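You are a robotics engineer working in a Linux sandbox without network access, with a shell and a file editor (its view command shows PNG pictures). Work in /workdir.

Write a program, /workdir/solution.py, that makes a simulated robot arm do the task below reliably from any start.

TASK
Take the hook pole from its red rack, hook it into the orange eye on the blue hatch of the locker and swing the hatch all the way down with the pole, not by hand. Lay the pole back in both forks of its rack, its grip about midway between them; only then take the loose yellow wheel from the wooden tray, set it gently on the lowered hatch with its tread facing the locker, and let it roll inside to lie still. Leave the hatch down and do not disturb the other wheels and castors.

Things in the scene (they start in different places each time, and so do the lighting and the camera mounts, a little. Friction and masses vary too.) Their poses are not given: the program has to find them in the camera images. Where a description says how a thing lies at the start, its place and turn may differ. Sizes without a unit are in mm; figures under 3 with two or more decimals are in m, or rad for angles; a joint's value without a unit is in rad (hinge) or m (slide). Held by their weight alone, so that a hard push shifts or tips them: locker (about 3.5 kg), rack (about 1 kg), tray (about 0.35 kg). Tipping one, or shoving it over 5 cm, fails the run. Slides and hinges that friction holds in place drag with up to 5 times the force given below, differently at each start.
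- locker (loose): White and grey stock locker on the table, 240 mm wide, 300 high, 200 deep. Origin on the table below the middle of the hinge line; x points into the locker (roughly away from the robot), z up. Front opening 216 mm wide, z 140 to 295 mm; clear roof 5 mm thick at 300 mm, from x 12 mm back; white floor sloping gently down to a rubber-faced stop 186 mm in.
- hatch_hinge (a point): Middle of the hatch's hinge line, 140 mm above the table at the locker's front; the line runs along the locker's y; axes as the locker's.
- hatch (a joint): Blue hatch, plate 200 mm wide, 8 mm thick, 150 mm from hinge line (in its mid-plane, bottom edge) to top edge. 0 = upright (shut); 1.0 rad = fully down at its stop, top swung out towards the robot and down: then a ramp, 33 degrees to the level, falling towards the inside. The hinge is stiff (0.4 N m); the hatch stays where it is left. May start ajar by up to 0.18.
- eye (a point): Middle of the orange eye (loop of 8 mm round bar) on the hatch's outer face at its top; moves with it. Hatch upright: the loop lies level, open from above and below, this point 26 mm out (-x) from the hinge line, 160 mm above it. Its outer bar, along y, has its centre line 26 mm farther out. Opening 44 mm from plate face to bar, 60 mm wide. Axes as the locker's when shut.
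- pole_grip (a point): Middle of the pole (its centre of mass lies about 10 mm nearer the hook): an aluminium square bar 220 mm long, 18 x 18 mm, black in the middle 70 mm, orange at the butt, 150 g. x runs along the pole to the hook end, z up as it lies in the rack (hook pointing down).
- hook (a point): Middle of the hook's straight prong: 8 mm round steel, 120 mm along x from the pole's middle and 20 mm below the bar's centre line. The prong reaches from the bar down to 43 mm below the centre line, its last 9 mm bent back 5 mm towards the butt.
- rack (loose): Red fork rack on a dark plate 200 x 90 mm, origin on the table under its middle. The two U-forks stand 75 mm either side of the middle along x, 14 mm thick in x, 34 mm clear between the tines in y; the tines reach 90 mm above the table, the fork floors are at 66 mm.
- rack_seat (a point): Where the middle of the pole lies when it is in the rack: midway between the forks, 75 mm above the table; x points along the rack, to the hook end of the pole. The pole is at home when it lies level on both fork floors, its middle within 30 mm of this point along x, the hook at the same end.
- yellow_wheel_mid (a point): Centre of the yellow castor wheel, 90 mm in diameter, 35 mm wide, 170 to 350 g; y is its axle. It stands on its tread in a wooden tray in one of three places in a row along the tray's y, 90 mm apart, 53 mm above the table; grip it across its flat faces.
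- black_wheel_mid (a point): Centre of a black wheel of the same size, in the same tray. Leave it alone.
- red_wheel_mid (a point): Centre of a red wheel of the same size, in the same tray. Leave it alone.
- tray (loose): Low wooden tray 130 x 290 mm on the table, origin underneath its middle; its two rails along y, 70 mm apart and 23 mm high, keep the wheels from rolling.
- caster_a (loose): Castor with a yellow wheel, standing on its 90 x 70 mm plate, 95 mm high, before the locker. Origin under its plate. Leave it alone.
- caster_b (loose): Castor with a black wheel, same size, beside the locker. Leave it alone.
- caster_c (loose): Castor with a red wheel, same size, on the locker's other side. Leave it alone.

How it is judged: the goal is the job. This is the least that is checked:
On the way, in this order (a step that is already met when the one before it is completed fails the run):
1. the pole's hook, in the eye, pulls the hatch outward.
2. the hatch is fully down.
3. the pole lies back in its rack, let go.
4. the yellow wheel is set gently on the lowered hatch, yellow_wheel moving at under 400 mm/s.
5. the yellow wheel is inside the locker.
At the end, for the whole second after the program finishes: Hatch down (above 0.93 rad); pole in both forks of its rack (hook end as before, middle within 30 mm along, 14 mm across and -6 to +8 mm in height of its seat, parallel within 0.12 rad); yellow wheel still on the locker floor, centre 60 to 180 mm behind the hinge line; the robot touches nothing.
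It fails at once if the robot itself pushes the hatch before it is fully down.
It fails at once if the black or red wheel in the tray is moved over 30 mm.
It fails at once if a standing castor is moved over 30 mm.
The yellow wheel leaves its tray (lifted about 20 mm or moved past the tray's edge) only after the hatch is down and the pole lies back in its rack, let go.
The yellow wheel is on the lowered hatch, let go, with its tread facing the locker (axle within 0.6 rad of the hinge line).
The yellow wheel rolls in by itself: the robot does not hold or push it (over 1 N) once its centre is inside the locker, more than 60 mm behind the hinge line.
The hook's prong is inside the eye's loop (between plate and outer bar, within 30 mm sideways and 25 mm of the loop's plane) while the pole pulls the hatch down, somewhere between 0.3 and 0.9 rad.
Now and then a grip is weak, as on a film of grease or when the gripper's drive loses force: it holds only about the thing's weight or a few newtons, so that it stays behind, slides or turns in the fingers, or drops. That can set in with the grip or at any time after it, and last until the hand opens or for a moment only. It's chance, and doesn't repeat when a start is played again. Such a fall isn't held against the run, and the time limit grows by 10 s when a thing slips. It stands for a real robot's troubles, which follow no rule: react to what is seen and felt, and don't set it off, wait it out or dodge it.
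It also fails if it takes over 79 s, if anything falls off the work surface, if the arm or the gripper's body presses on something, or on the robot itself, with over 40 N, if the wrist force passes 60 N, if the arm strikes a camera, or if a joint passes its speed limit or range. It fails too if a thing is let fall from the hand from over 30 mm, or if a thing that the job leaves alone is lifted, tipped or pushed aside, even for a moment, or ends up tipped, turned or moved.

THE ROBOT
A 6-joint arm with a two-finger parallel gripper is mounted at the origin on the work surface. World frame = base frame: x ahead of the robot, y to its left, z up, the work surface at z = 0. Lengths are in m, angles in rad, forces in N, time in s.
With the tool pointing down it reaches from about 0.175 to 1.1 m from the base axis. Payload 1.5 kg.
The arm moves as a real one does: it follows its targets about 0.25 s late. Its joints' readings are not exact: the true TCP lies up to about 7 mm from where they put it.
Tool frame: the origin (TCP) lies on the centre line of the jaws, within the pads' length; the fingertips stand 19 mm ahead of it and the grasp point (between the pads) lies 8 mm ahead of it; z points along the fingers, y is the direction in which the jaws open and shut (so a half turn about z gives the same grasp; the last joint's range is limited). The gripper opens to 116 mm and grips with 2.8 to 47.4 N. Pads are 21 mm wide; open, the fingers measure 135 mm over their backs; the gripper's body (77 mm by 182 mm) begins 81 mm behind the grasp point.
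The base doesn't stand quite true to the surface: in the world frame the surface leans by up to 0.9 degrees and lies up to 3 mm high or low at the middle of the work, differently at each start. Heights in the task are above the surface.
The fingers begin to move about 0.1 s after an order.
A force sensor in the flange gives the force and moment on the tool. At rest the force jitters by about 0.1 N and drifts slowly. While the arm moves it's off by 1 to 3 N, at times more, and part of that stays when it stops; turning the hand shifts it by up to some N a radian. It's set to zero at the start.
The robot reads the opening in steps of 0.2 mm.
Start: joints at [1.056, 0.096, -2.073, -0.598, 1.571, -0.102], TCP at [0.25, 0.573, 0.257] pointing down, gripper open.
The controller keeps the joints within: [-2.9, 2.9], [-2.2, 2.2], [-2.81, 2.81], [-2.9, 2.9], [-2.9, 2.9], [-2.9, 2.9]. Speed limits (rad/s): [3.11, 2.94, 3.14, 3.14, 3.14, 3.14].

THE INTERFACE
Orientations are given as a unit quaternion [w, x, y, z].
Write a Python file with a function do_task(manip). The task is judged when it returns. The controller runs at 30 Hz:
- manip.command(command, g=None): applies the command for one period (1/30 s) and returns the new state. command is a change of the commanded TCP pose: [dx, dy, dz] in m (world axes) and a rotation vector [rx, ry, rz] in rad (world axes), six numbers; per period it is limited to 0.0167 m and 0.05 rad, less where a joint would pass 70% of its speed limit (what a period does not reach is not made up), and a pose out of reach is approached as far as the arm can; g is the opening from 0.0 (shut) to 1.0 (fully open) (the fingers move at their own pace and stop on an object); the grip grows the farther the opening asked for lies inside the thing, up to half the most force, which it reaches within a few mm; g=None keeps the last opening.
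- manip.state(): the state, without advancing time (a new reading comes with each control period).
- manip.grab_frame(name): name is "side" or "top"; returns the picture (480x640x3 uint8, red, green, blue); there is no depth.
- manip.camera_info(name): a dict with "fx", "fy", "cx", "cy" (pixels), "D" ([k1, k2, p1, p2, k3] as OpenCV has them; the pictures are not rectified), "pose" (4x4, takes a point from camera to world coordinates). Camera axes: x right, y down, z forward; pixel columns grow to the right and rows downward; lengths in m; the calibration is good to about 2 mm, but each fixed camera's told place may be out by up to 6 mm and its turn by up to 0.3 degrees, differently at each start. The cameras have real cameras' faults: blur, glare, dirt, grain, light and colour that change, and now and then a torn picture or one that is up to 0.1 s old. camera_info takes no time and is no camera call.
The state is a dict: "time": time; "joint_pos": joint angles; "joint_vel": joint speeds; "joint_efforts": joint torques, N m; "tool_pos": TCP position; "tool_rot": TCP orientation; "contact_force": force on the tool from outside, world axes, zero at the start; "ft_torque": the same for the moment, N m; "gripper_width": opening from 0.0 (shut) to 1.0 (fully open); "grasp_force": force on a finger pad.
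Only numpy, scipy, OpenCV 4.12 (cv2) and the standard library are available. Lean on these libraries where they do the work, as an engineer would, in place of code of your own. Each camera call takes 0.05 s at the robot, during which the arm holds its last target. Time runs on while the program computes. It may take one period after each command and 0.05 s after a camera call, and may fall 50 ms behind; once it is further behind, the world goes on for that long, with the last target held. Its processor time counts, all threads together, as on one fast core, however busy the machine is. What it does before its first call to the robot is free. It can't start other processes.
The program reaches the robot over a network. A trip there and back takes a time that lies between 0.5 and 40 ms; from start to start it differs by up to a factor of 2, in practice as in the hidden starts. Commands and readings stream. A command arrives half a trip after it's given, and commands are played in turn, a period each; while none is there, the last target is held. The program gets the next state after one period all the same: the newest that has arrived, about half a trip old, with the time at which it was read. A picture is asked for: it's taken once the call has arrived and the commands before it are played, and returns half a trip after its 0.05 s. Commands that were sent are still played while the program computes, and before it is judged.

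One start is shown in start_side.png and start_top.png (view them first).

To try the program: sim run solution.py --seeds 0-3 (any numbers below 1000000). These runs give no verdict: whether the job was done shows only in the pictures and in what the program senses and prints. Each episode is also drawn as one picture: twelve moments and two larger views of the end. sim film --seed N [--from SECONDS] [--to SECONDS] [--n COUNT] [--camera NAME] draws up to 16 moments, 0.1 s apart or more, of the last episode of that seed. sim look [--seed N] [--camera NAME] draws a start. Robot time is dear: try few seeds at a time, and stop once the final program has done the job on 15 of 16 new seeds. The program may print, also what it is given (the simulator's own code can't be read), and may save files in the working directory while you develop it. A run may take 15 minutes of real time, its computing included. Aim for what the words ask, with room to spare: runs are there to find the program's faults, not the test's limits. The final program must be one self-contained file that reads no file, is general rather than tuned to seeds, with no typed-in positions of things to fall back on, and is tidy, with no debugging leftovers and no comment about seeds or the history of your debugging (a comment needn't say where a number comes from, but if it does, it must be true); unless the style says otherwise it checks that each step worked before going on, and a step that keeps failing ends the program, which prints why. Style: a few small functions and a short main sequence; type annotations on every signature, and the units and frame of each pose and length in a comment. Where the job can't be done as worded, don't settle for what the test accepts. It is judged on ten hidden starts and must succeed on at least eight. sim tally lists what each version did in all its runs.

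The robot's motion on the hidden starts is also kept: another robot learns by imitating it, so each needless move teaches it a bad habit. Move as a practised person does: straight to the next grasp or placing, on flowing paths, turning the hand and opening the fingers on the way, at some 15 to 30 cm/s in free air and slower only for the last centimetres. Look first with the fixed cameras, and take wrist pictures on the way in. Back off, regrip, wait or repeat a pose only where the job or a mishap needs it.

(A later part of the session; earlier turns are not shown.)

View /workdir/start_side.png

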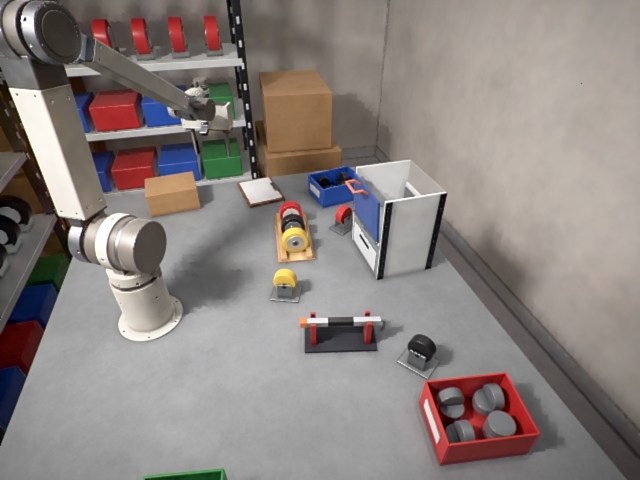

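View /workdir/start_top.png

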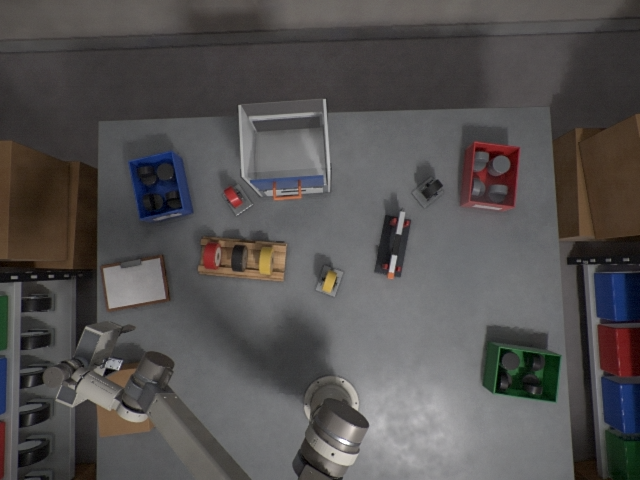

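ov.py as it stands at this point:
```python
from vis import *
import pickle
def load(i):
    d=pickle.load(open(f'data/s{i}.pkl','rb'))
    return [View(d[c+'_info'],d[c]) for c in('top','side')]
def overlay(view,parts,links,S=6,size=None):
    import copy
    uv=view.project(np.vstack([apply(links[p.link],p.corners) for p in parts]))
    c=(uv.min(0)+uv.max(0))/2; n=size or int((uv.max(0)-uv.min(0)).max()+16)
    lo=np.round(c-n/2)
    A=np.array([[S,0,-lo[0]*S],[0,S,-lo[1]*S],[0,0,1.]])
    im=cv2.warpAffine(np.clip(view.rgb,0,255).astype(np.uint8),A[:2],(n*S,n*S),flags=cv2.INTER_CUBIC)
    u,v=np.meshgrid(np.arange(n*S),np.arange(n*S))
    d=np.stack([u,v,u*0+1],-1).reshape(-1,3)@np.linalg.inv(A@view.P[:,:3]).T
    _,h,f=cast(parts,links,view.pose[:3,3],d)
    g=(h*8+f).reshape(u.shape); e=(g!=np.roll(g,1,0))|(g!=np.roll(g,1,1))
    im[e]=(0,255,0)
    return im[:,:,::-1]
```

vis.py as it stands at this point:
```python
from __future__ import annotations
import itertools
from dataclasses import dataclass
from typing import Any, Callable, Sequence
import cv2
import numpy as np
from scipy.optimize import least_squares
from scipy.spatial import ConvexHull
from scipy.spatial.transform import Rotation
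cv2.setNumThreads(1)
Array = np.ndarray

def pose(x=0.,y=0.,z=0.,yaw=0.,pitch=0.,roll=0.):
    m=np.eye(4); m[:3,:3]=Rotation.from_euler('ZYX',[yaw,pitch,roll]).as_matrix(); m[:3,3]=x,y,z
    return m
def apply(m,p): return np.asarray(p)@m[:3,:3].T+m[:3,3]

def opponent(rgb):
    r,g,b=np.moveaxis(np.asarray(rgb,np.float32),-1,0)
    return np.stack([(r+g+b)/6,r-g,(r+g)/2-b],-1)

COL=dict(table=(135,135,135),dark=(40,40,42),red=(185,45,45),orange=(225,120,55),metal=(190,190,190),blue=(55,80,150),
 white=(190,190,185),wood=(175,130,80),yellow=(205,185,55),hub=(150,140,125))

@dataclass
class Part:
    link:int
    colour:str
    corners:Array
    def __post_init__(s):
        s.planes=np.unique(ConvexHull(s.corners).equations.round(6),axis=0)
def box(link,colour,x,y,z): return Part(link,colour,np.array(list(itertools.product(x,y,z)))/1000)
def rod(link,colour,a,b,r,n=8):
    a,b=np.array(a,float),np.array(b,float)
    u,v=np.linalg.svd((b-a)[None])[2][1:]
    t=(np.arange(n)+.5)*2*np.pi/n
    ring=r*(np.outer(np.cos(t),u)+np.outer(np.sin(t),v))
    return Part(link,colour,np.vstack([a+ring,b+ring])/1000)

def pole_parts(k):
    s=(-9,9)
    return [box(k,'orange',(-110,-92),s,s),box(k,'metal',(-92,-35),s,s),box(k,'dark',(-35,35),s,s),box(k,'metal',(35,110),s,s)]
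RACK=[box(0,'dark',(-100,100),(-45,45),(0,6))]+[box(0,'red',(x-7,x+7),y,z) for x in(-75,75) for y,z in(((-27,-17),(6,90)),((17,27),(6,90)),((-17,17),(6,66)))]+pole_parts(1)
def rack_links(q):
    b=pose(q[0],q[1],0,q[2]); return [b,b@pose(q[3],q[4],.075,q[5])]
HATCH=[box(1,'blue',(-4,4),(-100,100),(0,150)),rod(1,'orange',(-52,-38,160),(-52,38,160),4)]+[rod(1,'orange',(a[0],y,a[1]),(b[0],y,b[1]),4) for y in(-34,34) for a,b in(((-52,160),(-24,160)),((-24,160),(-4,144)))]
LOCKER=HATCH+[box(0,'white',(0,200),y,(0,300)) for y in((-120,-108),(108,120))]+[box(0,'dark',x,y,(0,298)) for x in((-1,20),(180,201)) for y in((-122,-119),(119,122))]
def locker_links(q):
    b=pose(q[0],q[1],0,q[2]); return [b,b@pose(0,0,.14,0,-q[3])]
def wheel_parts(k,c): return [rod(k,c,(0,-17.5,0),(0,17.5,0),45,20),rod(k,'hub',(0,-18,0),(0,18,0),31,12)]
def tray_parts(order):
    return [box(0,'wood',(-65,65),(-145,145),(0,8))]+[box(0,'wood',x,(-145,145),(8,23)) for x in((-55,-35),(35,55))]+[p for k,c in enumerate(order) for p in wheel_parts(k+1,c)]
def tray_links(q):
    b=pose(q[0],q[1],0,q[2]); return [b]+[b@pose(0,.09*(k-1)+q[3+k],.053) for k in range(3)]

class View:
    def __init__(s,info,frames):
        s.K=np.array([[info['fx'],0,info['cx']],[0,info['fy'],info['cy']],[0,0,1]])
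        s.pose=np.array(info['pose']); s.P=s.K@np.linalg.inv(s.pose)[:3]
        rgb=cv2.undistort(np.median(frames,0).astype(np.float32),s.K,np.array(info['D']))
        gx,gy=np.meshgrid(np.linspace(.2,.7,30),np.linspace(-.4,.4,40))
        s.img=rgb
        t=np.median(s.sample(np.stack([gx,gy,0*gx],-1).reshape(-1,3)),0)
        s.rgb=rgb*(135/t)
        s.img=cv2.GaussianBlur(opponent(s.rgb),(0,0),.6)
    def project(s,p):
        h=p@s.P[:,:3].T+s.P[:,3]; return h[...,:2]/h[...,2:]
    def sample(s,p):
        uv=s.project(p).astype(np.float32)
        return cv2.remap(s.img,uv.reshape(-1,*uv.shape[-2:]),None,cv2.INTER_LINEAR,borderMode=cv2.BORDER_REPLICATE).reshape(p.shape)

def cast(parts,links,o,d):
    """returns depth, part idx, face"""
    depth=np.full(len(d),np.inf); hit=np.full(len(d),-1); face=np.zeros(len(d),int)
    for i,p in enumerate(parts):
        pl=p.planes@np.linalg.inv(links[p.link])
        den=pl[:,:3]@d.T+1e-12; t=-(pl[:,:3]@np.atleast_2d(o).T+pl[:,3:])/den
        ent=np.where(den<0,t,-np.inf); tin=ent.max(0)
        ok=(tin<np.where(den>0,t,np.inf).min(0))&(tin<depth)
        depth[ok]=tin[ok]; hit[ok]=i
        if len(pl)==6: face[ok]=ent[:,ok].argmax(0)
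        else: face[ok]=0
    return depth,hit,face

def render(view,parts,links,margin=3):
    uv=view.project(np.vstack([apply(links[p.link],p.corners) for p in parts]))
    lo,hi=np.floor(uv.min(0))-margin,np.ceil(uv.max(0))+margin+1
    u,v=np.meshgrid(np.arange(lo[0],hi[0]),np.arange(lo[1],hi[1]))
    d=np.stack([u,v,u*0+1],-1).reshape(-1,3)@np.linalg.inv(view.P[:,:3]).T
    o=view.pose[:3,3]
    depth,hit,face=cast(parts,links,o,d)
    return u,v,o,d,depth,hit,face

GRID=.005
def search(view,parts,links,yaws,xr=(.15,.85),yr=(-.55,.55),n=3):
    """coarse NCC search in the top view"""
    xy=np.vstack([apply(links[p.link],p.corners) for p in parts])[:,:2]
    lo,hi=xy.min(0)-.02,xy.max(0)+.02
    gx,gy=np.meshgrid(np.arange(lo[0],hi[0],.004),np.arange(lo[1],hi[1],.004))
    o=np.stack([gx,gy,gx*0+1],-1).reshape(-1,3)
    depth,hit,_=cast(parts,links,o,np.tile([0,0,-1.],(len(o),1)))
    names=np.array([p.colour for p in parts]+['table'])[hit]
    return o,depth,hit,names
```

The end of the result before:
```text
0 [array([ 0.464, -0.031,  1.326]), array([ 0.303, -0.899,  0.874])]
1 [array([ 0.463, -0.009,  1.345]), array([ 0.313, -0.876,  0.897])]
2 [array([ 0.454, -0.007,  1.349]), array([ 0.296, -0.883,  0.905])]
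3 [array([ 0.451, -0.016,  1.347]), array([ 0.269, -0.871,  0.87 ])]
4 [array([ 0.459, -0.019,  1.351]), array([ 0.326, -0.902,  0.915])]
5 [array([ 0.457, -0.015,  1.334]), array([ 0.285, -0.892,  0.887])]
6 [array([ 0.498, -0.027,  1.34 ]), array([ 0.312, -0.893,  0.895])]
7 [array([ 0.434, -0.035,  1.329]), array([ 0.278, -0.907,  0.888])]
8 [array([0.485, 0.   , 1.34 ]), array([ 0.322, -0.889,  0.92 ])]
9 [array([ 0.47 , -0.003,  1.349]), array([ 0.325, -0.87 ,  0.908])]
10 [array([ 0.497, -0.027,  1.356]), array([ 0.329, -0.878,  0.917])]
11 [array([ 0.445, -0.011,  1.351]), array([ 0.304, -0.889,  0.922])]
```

```bash
cd /workdir; python3 - <<'E'
s=open('vis.py').read()
s=s[:s.index('GRID=.005')]
s+='''
@dataclass
class Samples:
    points:Array  # link frame
    link:Array
    part:Array
    patch:Array
def samples(view,parts,links,cell=10):
    u,v,o,d,depth,hit,face=render(view,parts,links)
    on=(hit>=0).reshape(u.shape)
    dist,lab=cv2.distanceTransformWithLabels((~on).astype(np.uint8),cv2.DIST_L2,3,labelType=cv2.DIST_LABEL_PIXEL)
    near=np.flatnonzero(on)[lab.ravel()-1]
    g=(hit*8+face).reshape(u.shape).astype(np.float32); k=np.ones((7,7),np.uint8)
    keep=((cv2.dilate(g,k)!=cv2.erode(g,k))&(dist<=3.2)).ravel()
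    world=o+d*depth[near][:,None]
    link=np.array([p.link for p in parts])[hit[near]]
    inv=np.linalg.inv(links)[link[keep]]
    pts=np.einsum('nij,nj->ni',inv[:,:3,:3],world[keep])+inv[:,:3,3]
    key=np.stack([hit,face,u.ravel()//cell,v.ravel()//cell],1)[keep]
    return Samples(pts,link[keep],hit[keep],np.unique(key,axis=0,return_inverse=True)[1].ravel())
def placed(s,links):
    m=np.array(links)[s.link]
    return np.einsum('nij,nj->ni',m[:,:3,:3],s.points)+m[:,:3,3]

def correlate(view,parts,links,palettes,cands,n,blur):
    """NCC for each candidate motion (N,4,4 applied to links) and palette"""
    s=samples(view,parts,links)
    rng=np.random.default_rng(0)
    cls=np.unique(palettes.T,axis=0,return_inverse=True)[1].ravel()[s.part]
    w=np.bincount(cls)[cls]**-.6
    pick=np.searchsorted(np.cumsum(w/w.sum()),(np.arange(n)+.5)/n)
    pts=np.c_[placed(s,links)[pick],np.ones(n)].astype(np.float32)
    want=opponent([[COL[c] for c in p] for p in palettes])[:,s.part[pick]]
    want=(want-want.mean(1,keepdims=True)).reshape(len(want),-1); want/=np.linalg.norm(want,axis=1,keepdims=True)
    img=cv2.GaussianBlur(view.img,(0,0),blur); out=[]
    for c in np.array_split(cands,len(cands)//1000+1):
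        P=(view.P@c).astype(np.float32)
        z=P[:,2]@pts.T
        f=cv2.remap(img,P[:,0]@pts.T/z,P[:,1]@pts.T/z,cv2.INTER_LINEAR,borderMode=cv2.BORDER_REPLICATE).reshape(len(c),-1)
        tot=f@np.tile(np.eye(3,dtype=np.float32),(n,1))
        var=np.einsum('ij,ij->i',f,f)-(tot**2).sum(1)/n
        out.append(f@want.T/np.sqrt(var+n*100)[:,None])
    return np.vstack(out)
def planar(c):
    m=np.tile(np.eye(4),(len(c),1,1)); m[:,0,0]=m[:,1,1]=np.cos(c[:,2]); m[:,1,0]=np.sin(c[:,2]); m[:,0,1]=-m[:,1,0]; m[:,:2,3]=c[:,:2]; return m
def grid(*ax): return np.stack(np.meshgrid(*ax,indexing='ij'),-1).reshape(-1,len(ax))
def search(views,parts,linkf,q0,palettes,xr=(.2,.8)):
    q=np.array(q0,float); q[:3]=np.mean(xr),0,0
    c=grid(np.arange(*xr,.012),np.arange(-.5,.5,.012),np.arange(-.6,.61,.15))
    sc=correlate(views[0],parts,linkf(q),palettes,planar(c)@np.linalg.inv(linkf(q)[0]),90,1.5).max(1)
    res=[]
    for k in range(3):
        q[:3]=c[sc.argmax()]; s1=sc.max()
        sc[np.hypot(*(c[:,:2]-q[:2]).T)<.05]=-1
        f=q[:3]+grid(*[np.linspace(-r,r,7) for r in(.015,.015,.15)])
        L=linkf(q)
        s=np.mean([correlate(v,parts,L,palettes,planar(f)@np.linalg.inv(L[0]),250,.8) for v in views],0)
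        i,j=np.unravel_index(s.argmax(),s.shape)
        res.append((s.max(),np.r_[f[i],q[3:]],j,s1))
    return sorted(res,key=lambda r:-r[0])

def refine(views,parts,linkf,q0,sig,rounds=2):
    n=len(q0); sig=np.r_[sig,[.004,.004,.001],[.006,.006,.003]]
    x0=np.r_[q0,np.zeros(6)]; x=np.zeros(n+6)
    def links(x,k):
        q=x0+x*sig; L=np.array(linkf(q[:n])); L[:,:3,3]+=q[n+3*k:n+3*k+3]; return L
    for r in range(rounds):
        S=[samples(v,parts,links(x,k)) for k,v in enumerate(views)]
        def res(x):
            out=[3*x]
            for k,(v,s) in enumerate(zip(views,S)):
                f=v.sample(placed(s,links(x,k)))
                m=np.stack([np.bincount(s.patch,c) for c in f.T],1)/np.bincount(s.patch)[:,None]
                e=(f-m[s.patch])/12
                out.append((e/(1+(e**2).sum(1,keepdims=True))**.25).ravel())
            return np.concatenate(out)
        def jac(x):
            h=np.minimum(.0007/sig,1)*np.where(sig>.05,10,1)
            return np.stack([(res(x+d)-res(x-d))/(2*d.sum()) for d in np.diag(h)],1)
        x=least_squares(res,x,jac,max_nfev=6,ftol=1e-3).x
    q=x0+x*sig
    return q[:n],[links(x,k) for k in range(2)],q[n:]
def pal(parts): return np.array([[p.colour for p in parts]+['table']])
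ORDERS=list(itertools.permutations(('yellow','red','dark')))
'''
open('vis.py','w').write(s)
E
cat > t1.py <<'E'
from ov import *
import time,sys
np.set_printoptions(precision=4,suppress=True,linewidth=200)
R={}
for i in range(12):
    V=load(i); R[i]={}
    for name,parts,lf,q0,P,sig,xr in (('rack',RACK,rack_links,np.zeros(6),pal(RACK),[.02,.02,.1,.008,.004,.02],(.2,.7)),('locker',LOCKER,locker_links,[0,0,0,.09],pal(LOCKER),[.02,.02,.1,.1],(.4,.9)),
       ('tray',tray_parts(ORDERS[0]),tray_links,np.zeros(6),np.vstack([pal(tray_parts(o)) for o in ORDERS]),[.02,.02,.1,.003,.003,.003],(.2,.7))):
        t=time.process_time(); r=search(V,parts,lf,q0,P,xr); t1=time.process_time()
        q,L,off=refine(V,parts,lf,r[0][1],np.array(sig)); t2=time.process_time()
        print(i,name,np.array([a[0] for a in r]).round(2),np.array([a[3] for a in r]).round(2),r[0][2],r[0][1][:3],q,(off*1000).round(1),'%.2f %.2f'%(t1-t,t2-t1))
        R[i][name]=(q,L,r[0][2])
pickle.dump(R,open('R.pkl','wb'))
E
export OMP_NUM_THREADS=1 OPENBLAS_NUM_THREADS=1; python3 t1.py
cat > t2.py <<'E'
from ov import *
import sys
R=pickle.load(open('R.pkl','rb')); name=sys.argv[1]; ids=eval(sys.argv[2]); S=int(sys.argv[3]); n=int(sys.argv[4])
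parts=dict(rack=RACK,locker=LOCKER,tray=tray_parts(ORDERS[0]))[name]
cv2.imwrite(name+'.png',np.hstack([np.vstack([overlay(v,parts,R[i][name][1][k],S,n) for k,v in enumerate(load(i))]) for i in ids]))
E
python3 t2.py rack [7,2,11] 6 110 & python3 t2.py locker [7,3,11] 4 160 & python3 t2.py tray [7,3,11] 5 130; wait
```

View /workdir/rack.png

View /workdir/locker.png

View /workdir/tray.png

```text
0 rack [0.57 0.31 0.27] [0.41 0.4  0.42] 0 [0.368 0.376 0.05 ] [ 0.3701  0.3728  0.0235  0.0031 -0.0015  0.0056] [ 2.  -0.2  0.  -4.3  0.2  1.1] 0.24 0.75
0 locker [0.52 0.34 0.27] [0.45 0.38 0.39] 0 [ 0.671  0.052 -0.1  ] [ 0.6802  0.0519 -0.1212  0.1511] [ 1.8  0.2  0.7 -3.2 -0.4 -1.8] 0.46 1.38
0 tray [0.76 0.64 0.23] [0.72 0.7  0.54] 5 [ 0.418 -0.339 -0.1  ] [ 0.4195 -0.3419 -0.114   0.0007  0.0019  0.0025] [ 1.4  0.4 -0.  -2.9 -1.2 -0.6] 0.37 1.72
1 rack [0.62 0.48 0.34] [0.62 0.43 0.44] 0 [ 0.493 -0.337  0.05 ] [ 0.4897 -0.3382  0.0376 -0.0026  0.0028 -0.0004] [-1.6  1.4 -0.1  3.4 -3.3 -1.1] 0.29 0.92
1 locker [0.59 0.31 0.25] [0.74 0.42 0.42] 0 [0.729 0.023 0.15 ] [0.7292 0.025  0.1103 0.0951] [-1.2  2.8 -0.   2.7 -6.  -4. ] 0.41 1.42
1 tray [0.68 0.57 0.42] [0.75 0.54 0.48] 5 [ 0.493  0.376 -0.05 ] [ 0.4888  0.3757 -0.0726 -0.001  -0.0032 -0.0037] [-2.   4.2  0.1  4.1 -9.4 -2.5] 0.28 1.12
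2 rack [0.73 0.38 0.3 ] [0.59 0.49 0.46] 0 [ 0.358 -0.378 -0.1  ] [ 0.3606 -0.3789 -0.1123 -0.0008  0.0026  0.0085] [ 0.6  0.6 -0.  -1.  -1.5  0.2] 0.26 0.92
2 locker [0.58 0.23 0.22] [0.59 0.45 0.45] 0 [ 0.693  0.078 -0.15 ] [ 0.6989  0.0823 -0.1249  0.1333] [-0.1 -3.4 -0.6  0.7  8.1 -5.1] 0.43 1.32
2 tray [0.71 0.6  0.38] [0.72 0.69 0.49] 0 [0.454 0.364 0.25 ] [ 0.4543  0.3621  0.2504 -0.002  -0.0008 -0.0042] [ 1.2 -1.1  0.1 -2.7  2.2  0.6] 0.35 1.22
3 rack [0.64 0.4  0.34] [0.58 0.47 0.46] 0 [0.356 0.357 0.1  ] [0.3534 0.356  0.1147 0.0029 0.0006 0.0128] [-0.6  2.2  0.1  1.1 -5.1 -2.5] 0.29 0.77
3 locker [0.59 0.26 0.23] [0.57 0.45 0.47] 0 [ 0.707 -0.13   0.   ] [ 0.7061 -0.1284  0.0091  0.0736] [-0.2 -1.8  0.4  0.4  4.2 -4.9] 0.51 1.71
3 tray [0.74 0.62 0.47] [0.78 0.76 0.61] 4 [ 0.387 -0.188  0.   ] [ 0.3853 -0.1898  0.0386  0.0003  0.0005 -0.0008] [ 0.1  0.3  0.  -0.3 -0.9 -2.9] 0.42 1.59
4 rack [0.61 0.32 0.16] [0.51 0.44 0.42] 0 [0.505 0.189 0.15 ] [ 0.4992  0.1899  0.1674  0.0077 -0.001   0.0142] [ 0.7 -1.2 -0.  -2.1  2.8  0.2] 0.33 0.76
4 locker [0.79 0.36 0.26] [0.68 0.51 0.49] 0 [ 0.724 -0.037 -0.1  ] [ 0.7271 -0.0354 -0.1066  0.1196] [ 0.   0.5  0.3  0.2 -1.  -0.3] 0.44 1.57
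4 tray [0.78 0.64 0.44] [0.82 0.61 0.56] 2 [ 0.452 -0.176  0.05 ] [ 0.4505 -0.1775  0.0708 -0.0004  0.0015  0.0023] [-1.1 -0.6 -0.1  2.3  1.2 -1.2] 0.43 1.45
5 rack [0.53 0.34 0.34] [0.48 0.38 0.38] 0 [ 0.332  0.383 -0.25 ] [ 0.3285  0.3842 -0.2303  0.0072 -0.0015 -0.0011] [ 0.5 -1.7 -0.1 -1.4  3.9  1.9] 0.28 0.84
5 locker [0.56 0.25 0.23] [0.7  0.46 0.44] 0 [ 0.736  0.153 -0.1  ] [ 0.7346  0.1508 -0.0715  0.0723] [ 0.2 -0.6  0.2 -0.6  1.1  3.8] 0.53 1.44
5 tray [0.74 0.64 0.5 ] [0.7  0.82 0.62] 5 [ 0.541 -0.293  0.15 ] [ 0.5405 -0.2959  0.1421 -0.001   0.0021  0.0017] [-0.2  0.9  0.1  0.3 -2.2 -1.1] 0.47 1.78
6 rack [0.54 0.27 0.22] [0.6  0.44 0.44] 0 [ 0.373 -0.224  0.1  ] [ 0.3714 -0.2239  0.0858  0.0055  0.0008  0.0049] [-1.5 -2.7  0.1  3.2  6.1  2.4] 0.32 1.07
6 locker [0.65 0.33 0.27] [0.68 0.43 0.49] 0 [ 0.71  -0.051 -0.15 ] [ 0.7069 -0.0488 -0.1506  0.0817] [-1.1 -2.1  0.2  2.3  5.  -1.9] 0.56 1.65
6 tray [0.69 0.58 0.48] [0.71 0.73 0.61] 4 [0.337 0.34  0.25 ] [ 0.3354  0.3362  0.2178 -0.0024 -0.0025  0.0016] [-2.  -2.7 -0.   4.3  5.8  3.7] 0.41 1.32
7 rack [0.72 0.28 0.26] [0.65 0.45 0.43] 0 [ 0.452 -0.277  0.15 ] [ 0.4523 -0.2779  0.1535  0.0004  0.0002 -0.0056] [ 1.4 -0.7  0.1 -3.2  1.6 -0. ] 0.33 0.92
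7 locker [0.61 0.24 0.22] [0.65 0.47 0.42] 0 [ 0.712  0.016 -0.1  ] [ 0.7145  0.0195 -0.0954  0.0946] [-0.2 -4.5 -0.8  0.7 10.5 -3.6] 0.52 1.58
7 tray [0.74 0.59 0.41] [0.73 0.73 0.65] 4 [ 0.428  0.275 -0.1  ] [ 0.4304  0.2745 -0.1053 -0.0029 -0.0035 -0.0016] [ 2.  -3.  -0.1 -4.3  6.8  1.4] 0.40 1.43
8 rack [0.73 0.33 0.24] [0.69 0.46 0.45] 0 [ 0.435  0.22  -0.2  ] [ 0.4351  0.219  -0.199   0.0039 -0.0015  0.0032] [ 0.8  2.   0.1 -1.9 -4.6 -1.6] 0.32 0.89
8 locker [0.55 0.27 0.25] [0.65 0.48 0.5 ] 0 [0.652 0.105 0.05 ] [0.6586 0.1037 0.0704 0.1487] [ 0.7  1.5  0.7 -1.1 -3.6 -2.5] 0.52 1.50
8 tray [0.75 0.44 0.27] [0.75 0.53 0.48] 1 [ 0.445 -0.267  0.05 ] [ 0.4467 -0.2694  0.0273  0.002   0.0013  0.0032] [ 0.5  1.   0.2 -1.  -2.5 -2.4] 0.42 1.76
9 rack [0.56 0.31 0.1 ] [0.53 0.29 0.38] 0 [ 0.512 -0.217 -0.25 ] [ 0.515  -0.2218 -0.2336 -0.0075  0.0023 -0.0032] [-1.4  0.9  0.1  3.3 -2.6 -0.4] 0.33 0.92
9 locker [0.47 0.33 0.15] [0.6  0.42 0.4 ] 0 [ 0.69  -0.121  0.1  ] [ 0.6906 -0.1207  0.0751  0.0849] [ 1.8  0.5 -0.1 -4.  -1.  -3.2] 0.52 1.66
9 tray [0.65 0.58 0.4 ] [0.71 0.67 0.45] 0 [0.377 0.359 0.15 ] [ 0.379   0.3621  0.1415 -0.0024 -0.0034 -0.0031] [ 2.1 -1.1  0.1 -4.5  2.7  0.1] 0.43 1.43
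10 rack [0.54 0.29 0.19] [0.48 0.49 0.51] 0 [ 0.406  0.328 -0.05 ] [ 0.4061  0.3312 -0.048   0.0051 -0.0028 -0.0077] [ 1.  -3.5  0.  -2.3  8.2  3.4] 0.35 0.95
10 locker [0.64 0.33 0.32] [0.7  0.55 0.54] 0 [ 0.748  0.009 -0.1  ] [ 0.7521  0.0116 -0.0922  0.1019] [-0.5 -3.8  0.2  1.4  8.7 -3.9] 0.56 1.61
10 tray [0.69 0.64 0.41] [0.86 0.82 0.62] 0 [ 0.392 -0.188  0.2  ] [ 0.3936 -0.1902  0.2178 -0.0009  0.0002  0.0003] [ 0.2 -2.5 -0.  -0.4  5.5  2. ] 0.44 1.52
11 rack [0.68 0.34 0.33] [0.55 0.33 0.39] 0 [0.38  0.371 0.25 ] [ 0.3795  0.3714  0.2231 -0.0049 -0.0004  0.0022] [-1.9  0.   0.   4.2  0.   0.4] 0.32 0.82
11 locker [0.58 0.22 0.14] [0.55 0.37 0.36] 0 [ 0.669 -0.099 -0.15 ] [ 0.6652 -0.0965 -0.1131  0.07  ] [-2.4 -1.6 -0.   5.1  3.9 -0.8] 0.62 1.50
11 tray [0.52 0.41 0.18] [0.48 0.53 0.44] 4 [ 0.365 -0.217  0.   ] [ 0.3616 -0.2159 -0.0171  0.0017  0.0027  0.0007] [-0.1  1.4 -0.   0.  -2.9 -0.9] 0.45 1.71
```

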